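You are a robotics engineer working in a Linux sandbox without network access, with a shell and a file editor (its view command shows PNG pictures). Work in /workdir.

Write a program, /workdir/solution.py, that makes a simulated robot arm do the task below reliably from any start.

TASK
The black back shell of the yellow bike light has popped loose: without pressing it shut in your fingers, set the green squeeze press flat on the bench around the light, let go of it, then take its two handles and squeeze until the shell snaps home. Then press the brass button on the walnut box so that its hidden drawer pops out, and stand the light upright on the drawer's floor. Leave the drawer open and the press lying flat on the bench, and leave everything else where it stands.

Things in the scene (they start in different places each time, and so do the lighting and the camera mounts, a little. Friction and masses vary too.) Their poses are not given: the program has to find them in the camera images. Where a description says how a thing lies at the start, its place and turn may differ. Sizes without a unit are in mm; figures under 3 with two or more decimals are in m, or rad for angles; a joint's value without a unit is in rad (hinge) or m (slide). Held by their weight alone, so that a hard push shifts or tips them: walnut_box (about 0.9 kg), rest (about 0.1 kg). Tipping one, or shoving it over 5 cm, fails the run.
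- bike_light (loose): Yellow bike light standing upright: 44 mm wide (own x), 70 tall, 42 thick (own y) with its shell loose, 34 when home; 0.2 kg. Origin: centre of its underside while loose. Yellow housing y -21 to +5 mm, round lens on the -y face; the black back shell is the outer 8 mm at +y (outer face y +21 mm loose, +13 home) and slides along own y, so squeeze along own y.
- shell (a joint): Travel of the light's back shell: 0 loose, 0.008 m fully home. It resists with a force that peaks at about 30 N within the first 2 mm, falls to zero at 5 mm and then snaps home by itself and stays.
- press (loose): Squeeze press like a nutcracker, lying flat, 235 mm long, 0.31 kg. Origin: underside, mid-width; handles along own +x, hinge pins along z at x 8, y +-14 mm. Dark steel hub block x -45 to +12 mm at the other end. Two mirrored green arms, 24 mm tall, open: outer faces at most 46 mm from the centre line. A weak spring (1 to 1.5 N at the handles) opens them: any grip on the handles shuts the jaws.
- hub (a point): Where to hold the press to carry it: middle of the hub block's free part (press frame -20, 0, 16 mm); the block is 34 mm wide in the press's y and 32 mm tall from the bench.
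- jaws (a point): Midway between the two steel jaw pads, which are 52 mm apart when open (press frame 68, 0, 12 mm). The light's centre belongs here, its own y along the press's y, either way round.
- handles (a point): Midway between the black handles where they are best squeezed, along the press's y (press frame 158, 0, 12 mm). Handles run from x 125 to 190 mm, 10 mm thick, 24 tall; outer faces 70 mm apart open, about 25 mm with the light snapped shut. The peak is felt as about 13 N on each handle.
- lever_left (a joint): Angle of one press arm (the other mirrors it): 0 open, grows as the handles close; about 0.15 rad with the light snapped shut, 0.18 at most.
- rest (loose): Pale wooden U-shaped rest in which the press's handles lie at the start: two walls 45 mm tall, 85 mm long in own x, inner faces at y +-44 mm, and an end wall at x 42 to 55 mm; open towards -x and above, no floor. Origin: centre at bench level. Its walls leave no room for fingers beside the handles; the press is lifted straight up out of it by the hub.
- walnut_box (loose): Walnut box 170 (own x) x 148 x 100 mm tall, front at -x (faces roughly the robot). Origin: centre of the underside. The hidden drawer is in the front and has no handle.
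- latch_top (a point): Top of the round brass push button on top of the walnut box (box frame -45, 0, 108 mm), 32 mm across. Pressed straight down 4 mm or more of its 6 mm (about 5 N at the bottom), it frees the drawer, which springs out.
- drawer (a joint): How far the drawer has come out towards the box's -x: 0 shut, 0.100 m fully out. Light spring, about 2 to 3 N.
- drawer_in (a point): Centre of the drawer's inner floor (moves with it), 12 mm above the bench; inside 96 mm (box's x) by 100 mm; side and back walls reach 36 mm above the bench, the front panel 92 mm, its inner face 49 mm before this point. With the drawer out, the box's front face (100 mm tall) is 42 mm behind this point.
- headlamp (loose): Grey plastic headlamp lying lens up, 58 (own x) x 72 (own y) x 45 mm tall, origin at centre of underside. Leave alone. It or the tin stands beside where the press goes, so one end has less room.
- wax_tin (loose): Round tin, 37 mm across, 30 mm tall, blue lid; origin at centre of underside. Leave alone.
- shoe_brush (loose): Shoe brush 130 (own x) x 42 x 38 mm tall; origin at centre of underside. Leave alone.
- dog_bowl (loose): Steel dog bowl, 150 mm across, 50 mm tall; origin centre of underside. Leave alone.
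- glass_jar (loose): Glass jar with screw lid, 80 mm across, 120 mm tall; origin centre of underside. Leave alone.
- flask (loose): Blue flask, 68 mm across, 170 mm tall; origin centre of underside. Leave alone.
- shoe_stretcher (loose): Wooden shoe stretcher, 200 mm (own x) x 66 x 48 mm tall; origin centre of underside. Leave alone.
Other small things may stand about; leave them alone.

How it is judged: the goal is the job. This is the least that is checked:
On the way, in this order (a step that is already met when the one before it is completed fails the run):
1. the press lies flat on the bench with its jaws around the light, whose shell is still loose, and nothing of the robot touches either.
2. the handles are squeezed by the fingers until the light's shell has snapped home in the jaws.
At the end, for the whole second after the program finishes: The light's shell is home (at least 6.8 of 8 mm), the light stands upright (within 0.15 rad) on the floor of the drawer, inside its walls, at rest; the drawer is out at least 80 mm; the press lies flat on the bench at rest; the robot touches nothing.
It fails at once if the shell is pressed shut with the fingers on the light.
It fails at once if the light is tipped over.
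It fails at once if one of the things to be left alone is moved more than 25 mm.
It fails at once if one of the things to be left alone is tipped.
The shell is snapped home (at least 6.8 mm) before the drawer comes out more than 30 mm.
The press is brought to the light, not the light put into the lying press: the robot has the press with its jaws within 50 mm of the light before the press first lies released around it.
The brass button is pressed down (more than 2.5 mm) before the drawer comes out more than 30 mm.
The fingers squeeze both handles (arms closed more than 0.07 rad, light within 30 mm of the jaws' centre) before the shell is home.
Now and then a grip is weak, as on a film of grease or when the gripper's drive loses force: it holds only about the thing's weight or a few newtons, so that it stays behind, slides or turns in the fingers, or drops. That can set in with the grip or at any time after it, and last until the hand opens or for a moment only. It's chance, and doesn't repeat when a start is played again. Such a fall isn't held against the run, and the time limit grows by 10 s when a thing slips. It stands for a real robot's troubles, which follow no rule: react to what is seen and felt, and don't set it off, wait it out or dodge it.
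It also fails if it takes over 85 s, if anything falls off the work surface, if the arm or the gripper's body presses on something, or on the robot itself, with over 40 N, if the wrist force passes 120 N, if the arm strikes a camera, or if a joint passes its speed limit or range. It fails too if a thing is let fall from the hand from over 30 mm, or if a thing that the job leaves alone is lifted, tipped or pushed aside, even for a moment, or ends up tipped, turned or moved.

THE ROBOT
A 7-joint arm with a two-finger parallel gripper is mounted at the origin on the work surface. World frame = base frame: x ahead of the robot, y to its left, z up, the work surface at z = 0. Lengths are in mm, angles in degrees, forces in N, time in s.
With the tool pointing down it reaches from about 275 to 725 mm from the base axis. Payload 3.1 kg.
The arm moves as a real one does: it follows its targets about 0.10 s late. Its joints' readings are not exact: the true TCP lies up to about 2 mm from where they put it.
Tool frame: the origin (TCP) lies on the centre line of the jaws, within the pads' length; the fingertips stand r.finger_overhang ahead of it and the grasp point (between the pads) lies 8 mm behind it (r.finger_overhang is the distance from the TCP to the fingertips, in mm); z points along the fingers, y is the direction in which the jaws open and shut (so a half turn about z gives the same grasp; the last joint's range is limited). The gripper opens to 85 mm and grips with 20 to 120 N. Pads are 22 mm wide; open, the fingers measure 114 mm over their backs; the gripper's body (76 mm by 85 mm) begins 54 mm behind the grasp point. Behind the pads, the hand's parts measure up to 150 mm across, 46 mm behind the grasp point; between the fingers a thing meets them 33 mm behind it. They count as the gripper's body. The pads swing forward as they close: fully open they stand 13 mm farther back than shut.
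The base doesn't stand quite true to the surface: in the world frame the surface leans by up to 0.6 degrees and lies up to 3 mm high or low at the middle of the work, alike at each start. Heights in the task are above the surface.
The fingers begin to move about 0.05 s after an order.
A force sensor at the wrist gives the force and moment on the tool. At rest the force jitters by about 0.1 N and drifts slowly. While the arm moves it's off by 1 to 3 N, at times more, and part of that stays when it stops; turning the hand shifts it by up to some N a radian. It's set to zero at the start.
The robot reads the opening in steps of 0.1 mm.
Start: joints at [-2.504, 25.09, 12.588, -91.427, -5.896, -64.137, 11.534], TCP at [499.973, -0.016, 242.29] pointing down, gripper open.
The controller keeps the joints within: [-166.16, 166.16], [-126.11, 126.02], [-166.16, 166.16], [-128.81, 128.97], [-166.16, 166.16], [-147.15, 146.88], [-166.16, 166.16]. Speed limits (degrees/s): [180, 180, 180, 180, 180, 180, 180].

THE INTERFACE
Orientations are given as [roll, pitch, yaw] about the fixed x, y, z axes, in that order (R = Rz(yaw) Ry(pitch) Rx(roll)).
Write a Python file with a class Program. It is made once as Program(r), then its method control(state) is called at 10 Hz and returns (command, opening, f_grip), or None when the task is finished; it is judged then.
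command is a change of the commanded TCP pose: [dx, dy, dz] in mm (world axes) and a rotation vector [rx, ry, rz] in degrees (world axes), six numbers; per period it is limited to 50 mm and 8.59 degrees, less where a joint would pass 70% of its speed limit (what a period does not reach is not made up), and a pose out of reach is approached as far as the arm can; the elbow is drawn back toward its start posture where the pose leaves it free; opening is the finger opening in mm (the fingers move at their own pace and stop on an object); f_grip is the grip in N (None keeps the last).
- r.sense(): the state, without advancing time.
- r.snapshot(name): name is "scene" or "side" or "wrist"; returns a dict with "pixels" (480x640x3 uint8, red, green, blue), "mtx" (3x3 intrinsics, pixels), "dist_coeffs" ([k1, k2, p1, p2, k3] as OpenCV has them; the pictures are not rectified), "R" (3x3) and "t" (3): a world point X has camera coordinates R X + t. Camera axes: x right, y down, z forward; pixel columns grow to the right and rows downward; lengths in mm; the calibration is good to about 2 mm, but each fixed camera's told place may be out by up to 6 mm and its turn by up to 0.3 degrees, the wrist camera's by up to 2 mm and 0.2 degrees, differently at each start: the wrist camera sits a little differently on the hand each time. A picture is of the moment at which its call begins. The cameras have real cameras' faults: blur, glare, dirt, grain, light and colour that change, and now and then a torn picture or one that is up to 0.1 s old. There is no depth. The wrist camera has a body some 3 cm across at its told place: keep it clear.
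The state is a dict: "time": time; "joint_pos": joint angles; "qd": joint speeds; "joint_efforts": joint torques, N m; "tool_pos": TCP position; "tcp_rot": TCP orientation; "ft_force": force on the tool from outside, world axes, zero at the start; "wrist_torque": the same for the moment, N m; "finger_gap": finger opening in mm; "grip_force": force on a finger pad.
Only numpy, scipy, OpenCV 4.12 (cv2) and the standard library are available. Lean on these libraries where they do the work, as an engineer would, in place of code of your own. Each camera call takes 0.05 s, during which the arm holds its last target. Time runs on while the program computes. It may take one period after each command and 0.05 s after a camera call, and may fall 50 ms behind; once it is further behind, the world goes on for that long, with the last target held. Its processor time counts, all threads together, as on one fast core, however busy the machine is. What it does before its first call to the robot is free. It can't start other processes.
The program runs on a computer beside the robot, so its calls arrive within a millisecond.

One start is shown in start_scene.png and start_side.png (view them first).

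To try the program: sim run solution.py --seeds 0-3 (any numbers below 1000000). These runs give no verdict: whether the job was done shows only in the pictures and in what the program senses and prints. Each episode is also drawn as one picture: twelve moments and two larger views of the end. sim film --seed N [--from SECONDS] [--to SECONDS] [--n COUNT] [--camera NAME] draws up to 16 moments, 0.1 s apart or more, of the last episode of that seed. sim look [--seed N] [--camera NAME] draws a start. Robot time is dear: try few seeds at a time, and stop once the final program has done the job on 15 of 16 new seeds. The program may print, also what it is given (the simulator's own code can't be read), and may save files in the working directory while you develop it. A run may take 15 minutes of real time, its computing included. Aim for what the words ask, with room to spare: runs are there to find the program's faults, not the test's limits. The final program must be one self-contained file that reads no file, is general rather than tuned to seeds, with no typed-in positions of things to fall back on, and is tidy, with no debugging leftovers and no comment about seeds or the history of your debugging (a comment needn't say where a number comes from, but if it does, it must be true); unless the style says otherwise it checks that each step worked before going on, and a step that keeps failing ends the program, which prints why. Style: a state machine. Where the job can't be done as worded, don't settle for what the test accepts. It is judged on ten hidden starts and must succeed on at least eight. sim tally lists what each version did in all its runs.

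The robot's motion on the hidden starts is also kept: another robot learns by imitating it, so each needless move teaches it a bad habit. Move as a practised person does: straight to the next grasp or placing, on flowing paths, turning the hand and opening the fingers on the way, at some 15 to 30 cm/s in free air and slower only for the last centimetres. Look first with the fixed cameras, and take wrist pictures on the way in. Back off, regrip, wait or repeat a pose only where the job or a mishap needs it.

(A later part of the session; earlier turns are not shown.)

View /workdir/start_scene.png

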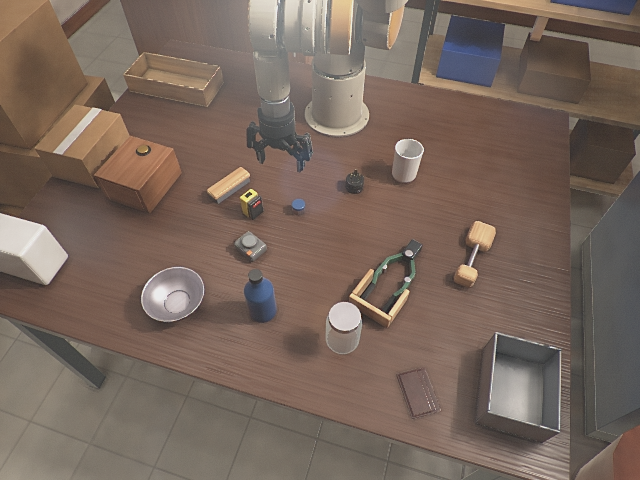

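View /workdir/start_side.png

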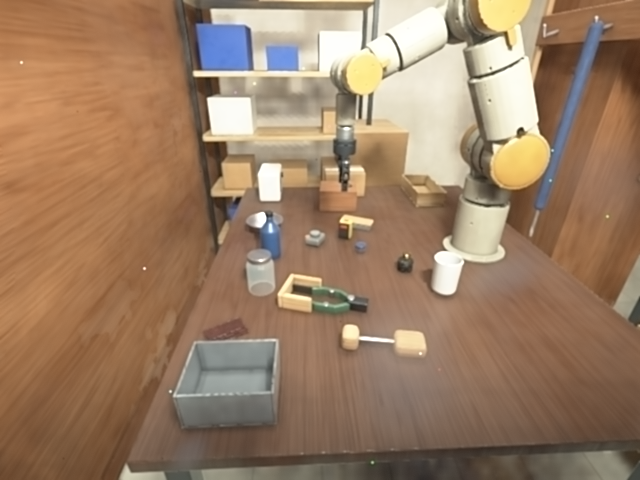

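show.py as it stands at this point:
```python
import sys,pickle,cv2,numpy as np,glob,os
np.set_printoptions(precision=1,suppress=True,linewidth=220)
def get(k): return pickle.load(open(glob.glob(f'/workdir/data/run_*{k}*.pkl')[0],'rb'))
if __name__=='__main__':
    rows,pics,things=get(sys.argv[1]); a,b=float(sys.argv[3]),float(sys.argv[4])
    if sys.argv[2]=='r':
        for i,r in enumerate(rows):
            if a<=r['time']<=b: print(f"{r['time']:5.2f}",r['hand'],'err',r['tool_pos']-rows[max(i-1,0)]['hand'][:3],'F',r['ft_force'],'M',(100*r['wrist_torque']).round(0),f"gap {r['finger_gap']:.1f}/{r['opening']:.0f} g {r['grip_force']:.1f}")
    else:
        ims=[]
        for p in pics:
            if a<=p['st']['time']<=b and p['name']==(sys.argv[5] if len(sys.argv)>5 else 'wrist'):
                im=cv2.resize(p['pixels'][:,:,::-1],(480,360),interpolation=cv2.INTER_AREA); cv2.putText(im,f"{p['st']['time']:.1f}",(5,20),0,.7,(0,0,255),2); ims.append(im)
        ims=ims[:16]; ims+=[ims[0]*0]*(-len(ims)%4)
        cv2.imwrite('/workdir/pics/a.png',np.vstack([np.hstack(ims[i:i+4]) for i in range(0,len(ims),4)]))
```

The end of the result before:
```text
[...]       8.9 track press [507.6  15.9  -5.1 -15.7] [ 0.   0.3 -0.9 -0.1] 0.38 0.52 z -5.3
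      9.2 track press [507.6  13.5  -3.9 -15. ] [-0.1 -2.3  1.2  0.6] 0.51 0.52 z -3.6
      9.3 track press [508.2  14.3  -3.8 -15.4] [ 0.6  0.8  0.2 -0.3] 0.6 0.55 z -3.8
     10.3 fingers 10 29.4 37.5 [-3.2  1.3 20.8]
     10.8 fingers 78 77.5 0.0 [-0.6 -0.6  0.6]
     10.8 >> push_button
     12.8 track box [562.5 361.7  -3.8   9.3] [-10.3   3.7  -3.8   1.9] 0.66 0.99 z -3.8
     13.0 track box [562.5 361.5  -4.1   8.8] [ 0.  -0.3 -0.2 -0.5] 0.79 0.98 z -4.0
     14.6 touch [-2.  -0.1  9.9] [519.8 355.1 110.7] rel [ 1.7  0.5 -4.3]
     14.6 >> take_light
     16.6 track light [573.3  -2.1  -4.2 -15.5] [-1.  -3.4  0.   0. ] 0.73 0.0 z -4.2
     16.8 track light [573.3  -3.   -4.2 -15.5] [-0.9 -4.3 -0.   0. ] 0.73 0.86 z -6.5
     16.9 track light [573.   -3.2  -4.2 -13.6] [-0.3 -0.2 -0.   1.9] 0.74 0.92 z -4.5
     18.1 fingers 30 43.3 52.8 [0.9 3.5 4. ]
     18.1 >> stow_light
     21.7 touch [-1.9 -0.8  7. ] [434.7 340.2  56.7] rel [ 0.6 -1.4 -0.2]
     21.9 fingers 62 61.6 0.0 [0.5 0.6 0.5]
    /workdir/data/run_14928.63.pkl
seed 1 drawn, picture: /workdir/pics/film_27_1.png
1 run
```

View /workdir/pics/film_27_1.png

```bash
cd /workdir; python3 show.py 14928 r 6.6 8.2;python3 show.py 14928 r 9.3 10.4; python3 show.py 14928 r 13.2 15;python3 show.py 14928 r 20.6 22; python3 - <<'E'
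from show import *
rows,pics,th=get('14928')
ims=[p['pixels'][:,:,::-1] for p in pics if p['st']['time']>16.5][-6:]
cv2.imwrite('pics/a.png',np.vstack([np.hstack(ims[:3]),np.hstack(ims[3:])]))
E
```

View /workdir/pics/a.png

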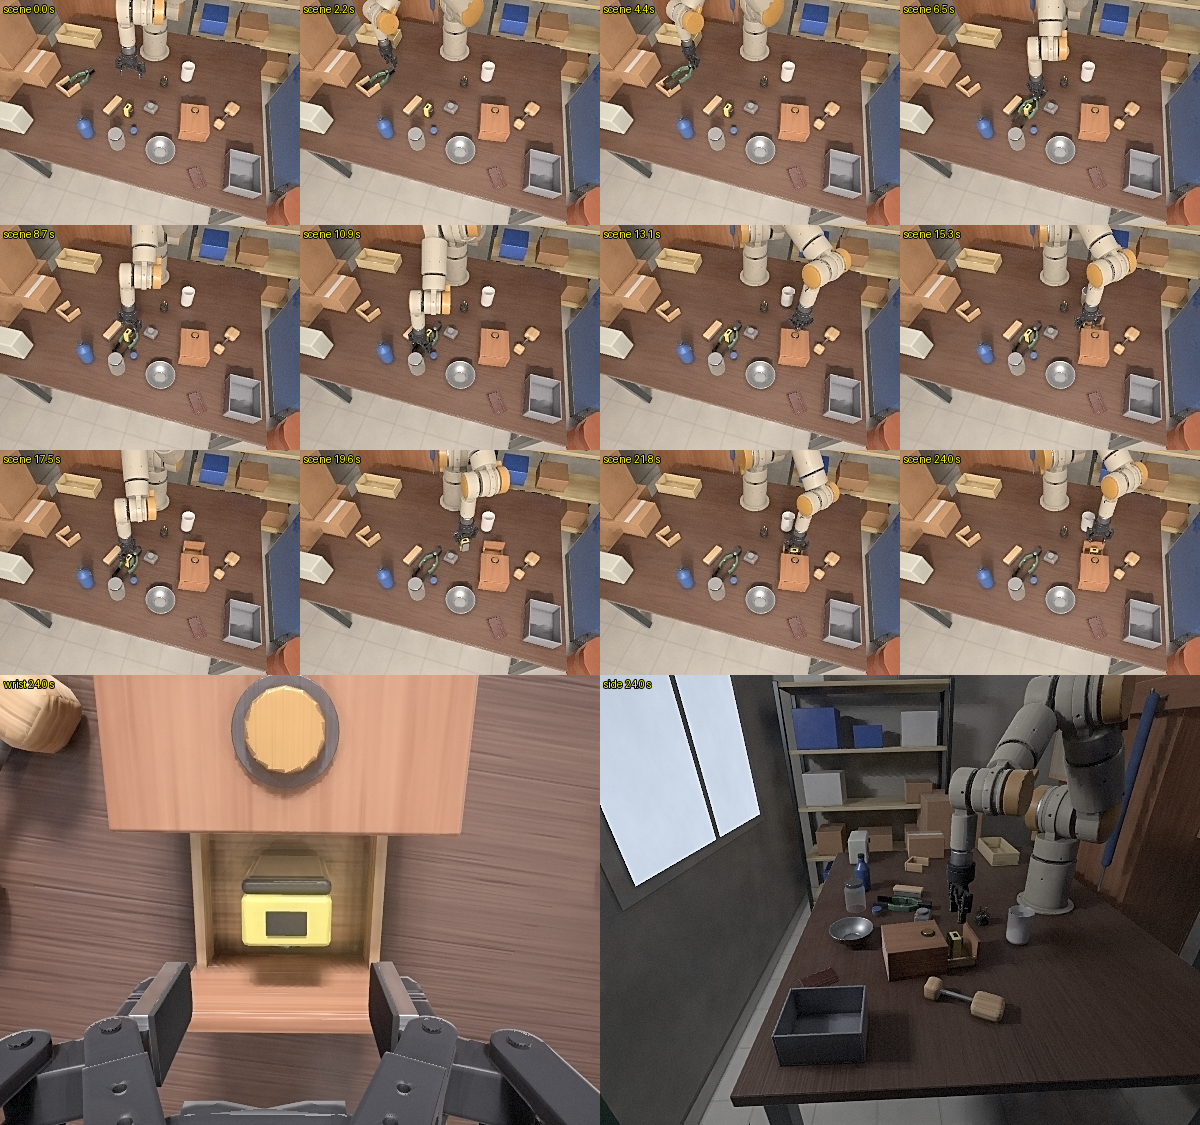

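```text
 6.60 [486.9  19.   24.4 -15.5   0. ] err [-0.7  0.4 11.5] F [-0.8 -0.4 -3.3] M [ 2. 12. -1.] gap 32.5/20 g 100.2
 6.70 [486.9  19.   19.7 -15.5   0. ] err [-0.4  0.2 10.4] F [-1.4 -1.4 -2.9] M [ 3. 12. -1.] gap 32.5/20 g 100.2
 6.80 [486.9  19.   18.6 -15.5   0. ] err [-1.   0.1  4. ] F [-0.8 -0.1 -5. ] M [ 3. 12. -1.] gap 32.5/20 g 100.2
 6.90 [486.9  19.   17.5 -15.5   0. ] err [-1.1 -0.1  0.3] F [-0.5 -0.4 -3.9] M [ 2.  9. -0.] gap 32.5/20 g 100.2
 7.00 [486.9  19.   16.4 -15.5   0. ] err [-0.2 -0.2  1.1] F [-0.4 -0.5 -2.8] M [ 1.  9. -0.] gap 32.5/20 g 100.2
 7.10 [486.9  19.   15.3 -15.5   0. ] err [ 0.1 -0.2  1.6] F [-0.7 -0.5 -2.9] M [ 2. 10. -1.] gap 32.5/20 g 100.2
 7.20 [486.9  19.   14.2 -15.5   0. ] err [-0.4 -0.3  1.3] F [-0.9 -0.5 -3.1] M [ 2. 12. -1.] gap 32.5/20 g 100.2
 7.30 [486.9  19.   13.1 -15.5   0. ] err [-1.1 -0.4  0.9] F [-0.9 -0.7 -3.2] M [ 2. 12. -1.] gap 32.5/20 g 100.2
 7.40 [486.9  19.   12.  -15.5   0. ] err [-0.6 -0.3  0.9] F [-0.8 -0.7 -3. ] M [ 2. 12. -1.] gap 32.5/20 g 100.2
 7.50 [486.9  19.   10.9 -15.5   0. ] err [ 0.7 -0.1  1.1] F [-0.7 -0.4 -2.8] M [ 3. 11. -1.] gap 32.5/20 g 100.2
 7.60 [486.9  19.   12.8 -15.5   0. ] err [ 1.2 -0.   1.5] F [-3.1  0.7  7.2] M [37. 73.  1.] gap 32.5/48 g 101.7
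 7.70 [486.9  19.   12.8 -15.5   0. ] err [ 1.3 -0.  -1.1] F [-0.  -0.2 -0.4] M [ 2. -5. -1.] gap 38.4/48 g 0.0
 7.80 [486.9  19.   16.8 -15.5   0. ] err [ 1.6  0.3 -0.7] F [ 0.1 -0.4  0.9] M [-1. -6. -1.] gap 48.0/48 g 0.0
 7.90 [486.9  19.   28.4 -15.5   0. ] err [ 0.9  0.5 -5. ] F [-0.3 -0.6 -0.2] M [-2. -3. -2.] gap 48.0/48 g 0.0
 8.00 [486.9  19.   47.1 -15.5   0. ] err [ -1.5   0.1 -13.4] F [-1.5 -0.  -1.5] M [ 1.  6. -1.] gap 48.0/48 g 0.0
 8.10 [487.8  18.8  61.5 -15.5   0. ] err [ -1.6  -0.8 -18.5] F [-1.4 -0.8 -0.7] M [-4.  2. -2.] gap 48.0/48 g 0.0
 8.20 [495.8  16.7  71.1 -15.5   0.4] err [ -0.5   1.4 -13.9] F [-0.6  0.8  0.2] M [ 3. -0. -1.] gap 48.0/78 g 0.0
 9.30 [660.5 -27.6  46.2 -15.4   6. ] err [-0.7  2.8  7.9] F [-0.6  0.  -0.1] M [ 2.  8. -0.] gap 78.0/78 g 0.0
 9.45 [660.5 -27.6  38.7 -15.4   6. ] err [-0.8  1.   7.6] F [-1.4 -0.6  0.2] M [-1. 12. -1.] gap 78.0/78 g 0.0
 9.55 [660.5 -27.6  26.8 -15.4   6. ] err [0.8 1.8 8.7] F [-0.7  0.2  0.5] M [ 3. 10. -1.] gap 78.0/78 g 0.0
 9.65 [660.5 -27.6  15.7 -15.4   6. ] err [ 1.8  2.  11.8] F [-0.7 -0.7  0.9] M [ 1.  8. -1.] gap 78.0/78 g 0.0
 9.75 [660.5 -27.6  11.7 -15.4   6. ] err [ 2.3  1.3 11.4] F [-0.9  0.   0.6] M [ 3.  8. -1.] gap 78.0/78 g 0.0
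 9.85 [660.5 -27.6  11.7 -15.4   6. ] err [ 0.  -0.5  3.8] F [-0.9 -0.9 -0.6] M [-2.  9. -2.] gap 78.0/10 g 0.0
 9.95 [660.5 -27.6  11.7 -15.4   6. ] err [-1.8 -0.4 -1. ] F [-1.2 -0.3 -0.8] M [ 2. 11. -1.] gap 72.3/10 g 0.0
10.05 [660.5 -27.6  11.7 -15.4   6. ] err [-0.4 -1.   0.1] F [-0.8 -0.3  6.8] M [-0.  8. -1.] gap 58.0/10 g 2.9
10.15 [660.5 -27.6  11.7 -15.4   6. ] err [-0.3 -1.3  0.3] F [-6.2  1.3 19.3] M [38. 92.  1.] gap 42.9/10 g 15.7
10.25 [660.5 -27.6  11.7 -15.4   6. ] err [ 0.8 -1.1  0.8] F [-4.4  1.9 21.9] M [42. 62. -1.] gap 29.7/10 g 37.3
10.35 [660.5 -27.6  11.7 -15.4   6. ] err [ 0.7 -1.1  1. ] F [-3.2  1.3 20.8] M [27. 26. -2.] gap 29.4/78 g 37.5
13.25 [518.1 354.6 122.7   8.8   0. ] err [-0.4 -1.6  8. ] F [1.3 0.6 0.4] M [-2. -3.  1.] gap 0.0/0 g 0.0
13.35 [518.1 354.6 119.5   8.8   0. ] err [-0.5 -2.1  8. ] F [0.8 0.1 0.1] M [-1. -1.  2.] gap 0.0/0 g 0.0
13.45 [518.1 354.6 118.5   8.8   0. ] err [-1.3 -1.9  2.8] F [ 0.2 -0.1 -0.5] M [-1.  0.  1.] gap 0.0/0 g 0.0
13.55 [518.1 354.6 117.4   8.8   0. ] err [-1.4 -1.2  0.3] F [ 0.7  0.5 -0.1] M [-0. -2.  2.] gap 0.0/0 g 0.0
13.65 [518.1 354.6 116.3   8.8   0. ] err [-1.5 -0.5  0.4] F [ 0.6  0.3 -0.1] M [1. 1. 1.] gap 0.0/0 g 0.0
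13.75 [518.1 354.6 115.2   8.8   0. ] err [-1.4 -0.3  0.4] F [0.2 0.4 2.7] M [5. 8. 1.] gap 0.0/0 g 1.5
13.85 [518.1 354.6 114.1   8.8   0. ] err [-1.3 -0.2  0.6] F [-3.3 -0.5  3.2] M [-21.  82.   2.] gap 0.0/0 g 1.8
13.95 [518.1 354.6 113.1   8.8   0. ] err [0.1 0.2 0.9] F [-3.1 -0.4  3.9] M [-20.  75.   1.] gap -0.0/0 g 1.9
14.05 [518.1 354.6 112.    8.8   0. ] err [1.  0.5 1.1] F [-3.1 -0.5  4.7] M [-16.  81.   1.] gap -0.0/0 g 2.2
14.15 [518.1 354.6 110.9   8.8   0. ] err [1.4 0.6 1.2] F [-3.3 -0.   5.2] M [-8. 87.  1.] gap -0.0/0 g 2.5
14.25 [518.1 354.6 109.8   8.8   0. ] err [2.  0.6 1.4] F [-2.5  1.2  4. ] M [20. 67. -0.] gap -0.0/0 g 1.9
14.35 [518.1 354.6 108.8   8.8   0. ] err [2.  0.6 1.8] F [-1.6  0.6  4.3] M [ 7. 42. -0.] gap -0.0/0 g 2.1
14.45 [518.1 354.6 107.7   8.8   0. ] err [2.  0.6 2.2] F [-0.2  0.8  4.5] M [7. 9. 0.] gap -0.0/0 g 2.3
14.55 [518.1 354.6 114.9   8.8   0. ] err [1.7 0.5 3. ] F [-0.6  0.5 10.3] M [ 1. 23.  1.] gap -0.0/0 g 5.2
14.65 [518.1 354.6 125.8   8.8   0. ] err [ 1.6  0.6 -4.3] F [ 0.6 -0.9 12.5] M [-29.  -3.   2.] gap 0.0/0 g 6.3
14.75 [518.6 350.8 133.6   9.7   0. ] err [ -0.1  -0.3 -14.2] F [4.3 2.4 2.2] M [ 45. -81.   1.] gap -0.0/66 g 2.1
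14.85 [520.2 340.4 138.9  12.3   0. ] err [ -3.4   1.4 -12.9] F [-0.  -0.3  0.3] M [-6.  4.  1.] gap 5.9/66 g 0.0
14.95 [522.6 324.  143.   16.3   0. ] err [-4.7 12.7 -7.2] F [-0.9  1.4 -0.2] M [11.  9.  1.] gap 20.7/66 g 0.0
20.60 [434.1 341.6  99.7   8.8   0. ] err [ 4.4  3.1 22.5] F [ 0.9  0.4 -0.6] M [ 5. -8.  0.] gap 43.3/30 g 51.9
20.70 [434.1 341.6  86.8   8.8   0. ] err [ 2.9  2.7 20.6] F [ 0.8  0.3 -2.2] M [-3.  5.  1.] gap 43.3/30 g 51.9
20.80 [434.1 341.6  74.    8.8   0. ] err [ 1.5  1.9 14.6] F [ 0.4  0.1 -3.3] M [1. 0. 1.] gap 43.3/30 g 51.9
20.90 [434.1 341.6  64.2   8.8   0. ] err [ 0.8  1.3 13.9] F [ 0.1 -0.8 -2.3] M [-2.  1.  0.] gap 43.3/30 g 51.9
21.00 [434.1 341.6  61.5   8.8   0. ] err [-0.1  1.1 11.2] F [ 0.4  0.9 -2.5] M [1. 0. 0.] gap 43.3/30 g 51.9
21.10 [434.1 341.6  60.4   8.8   0. ] err [-2.   0.   3.5] F [ 0.5  0.2 -3.5] M [-2.  1.  1.] gap 43.3/30 g 51.9
21.20 [434.1 341.6  59.3   8.8   0. ] err [-2.6  0.3  1.3] F [ 0.4  0.4 -2.8] M [-1.  2.  1.] gap 43.3/30 g 51.9
21.30 [434.1 341.6  58.3   8.8   0. ] err [-1.3  1.2  2.1] F [ 0.5  0.7 -1.9] M [3. 0. 1.] gap 43.3/30 g 51.9
21.40 [434.1 341.6  57.2   8.8   0. ] err [0.1 0.2 2.2] F [ 0.3  0.1 -1.9] M [-2.  1.  1.] gap 43.3/30 g 51.9
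21.50 [434.1 341.6  56.1   8.8   0. ] err [ 0.5 -1.   1.7] F [ 0.2  0.2 -2.2] M [-2.  1.  1.] gap 43.3/30 g 51.9
21.60 [434.1 341.6  55.    8.8   0. ] err [ 0.6 -1.5  1.4] F [ 0.3  0.  -2.1] M [-2.  0.  1.] gap 43.3/30 g 51.9
21.70 [434.1 341.6  57.1   8.8   0. ] err [ 0.6 -1.4  1.7] F [-1.  -0.5  4.8] M [-31.  32.  -2.] gap 43.3/62 g 52.8
21.80 [434.1 341.6  57.1   8.8   0. ] err [ 0.4 -0.8 -1.3] F [ 1.   0.8 -0. ] M [ 2. -3.  0.] gap 49.2/62 g 0.0
21.90 [434.1 341.6  60.8   8.8   0. ] err [-0.   0.1 -1.3] F [0.5 0.6 0.5] M [ 2. -1.  0.] gap 61.6/62 g 0.0
22.00 [434.1 341.6  71.9   8.8   0. ] err [-0.4 -0.  -5.5] F [ 0.3  0.1 -0.4] M [-1.  1. -0.] gap 62.1/62 g 0.0
```

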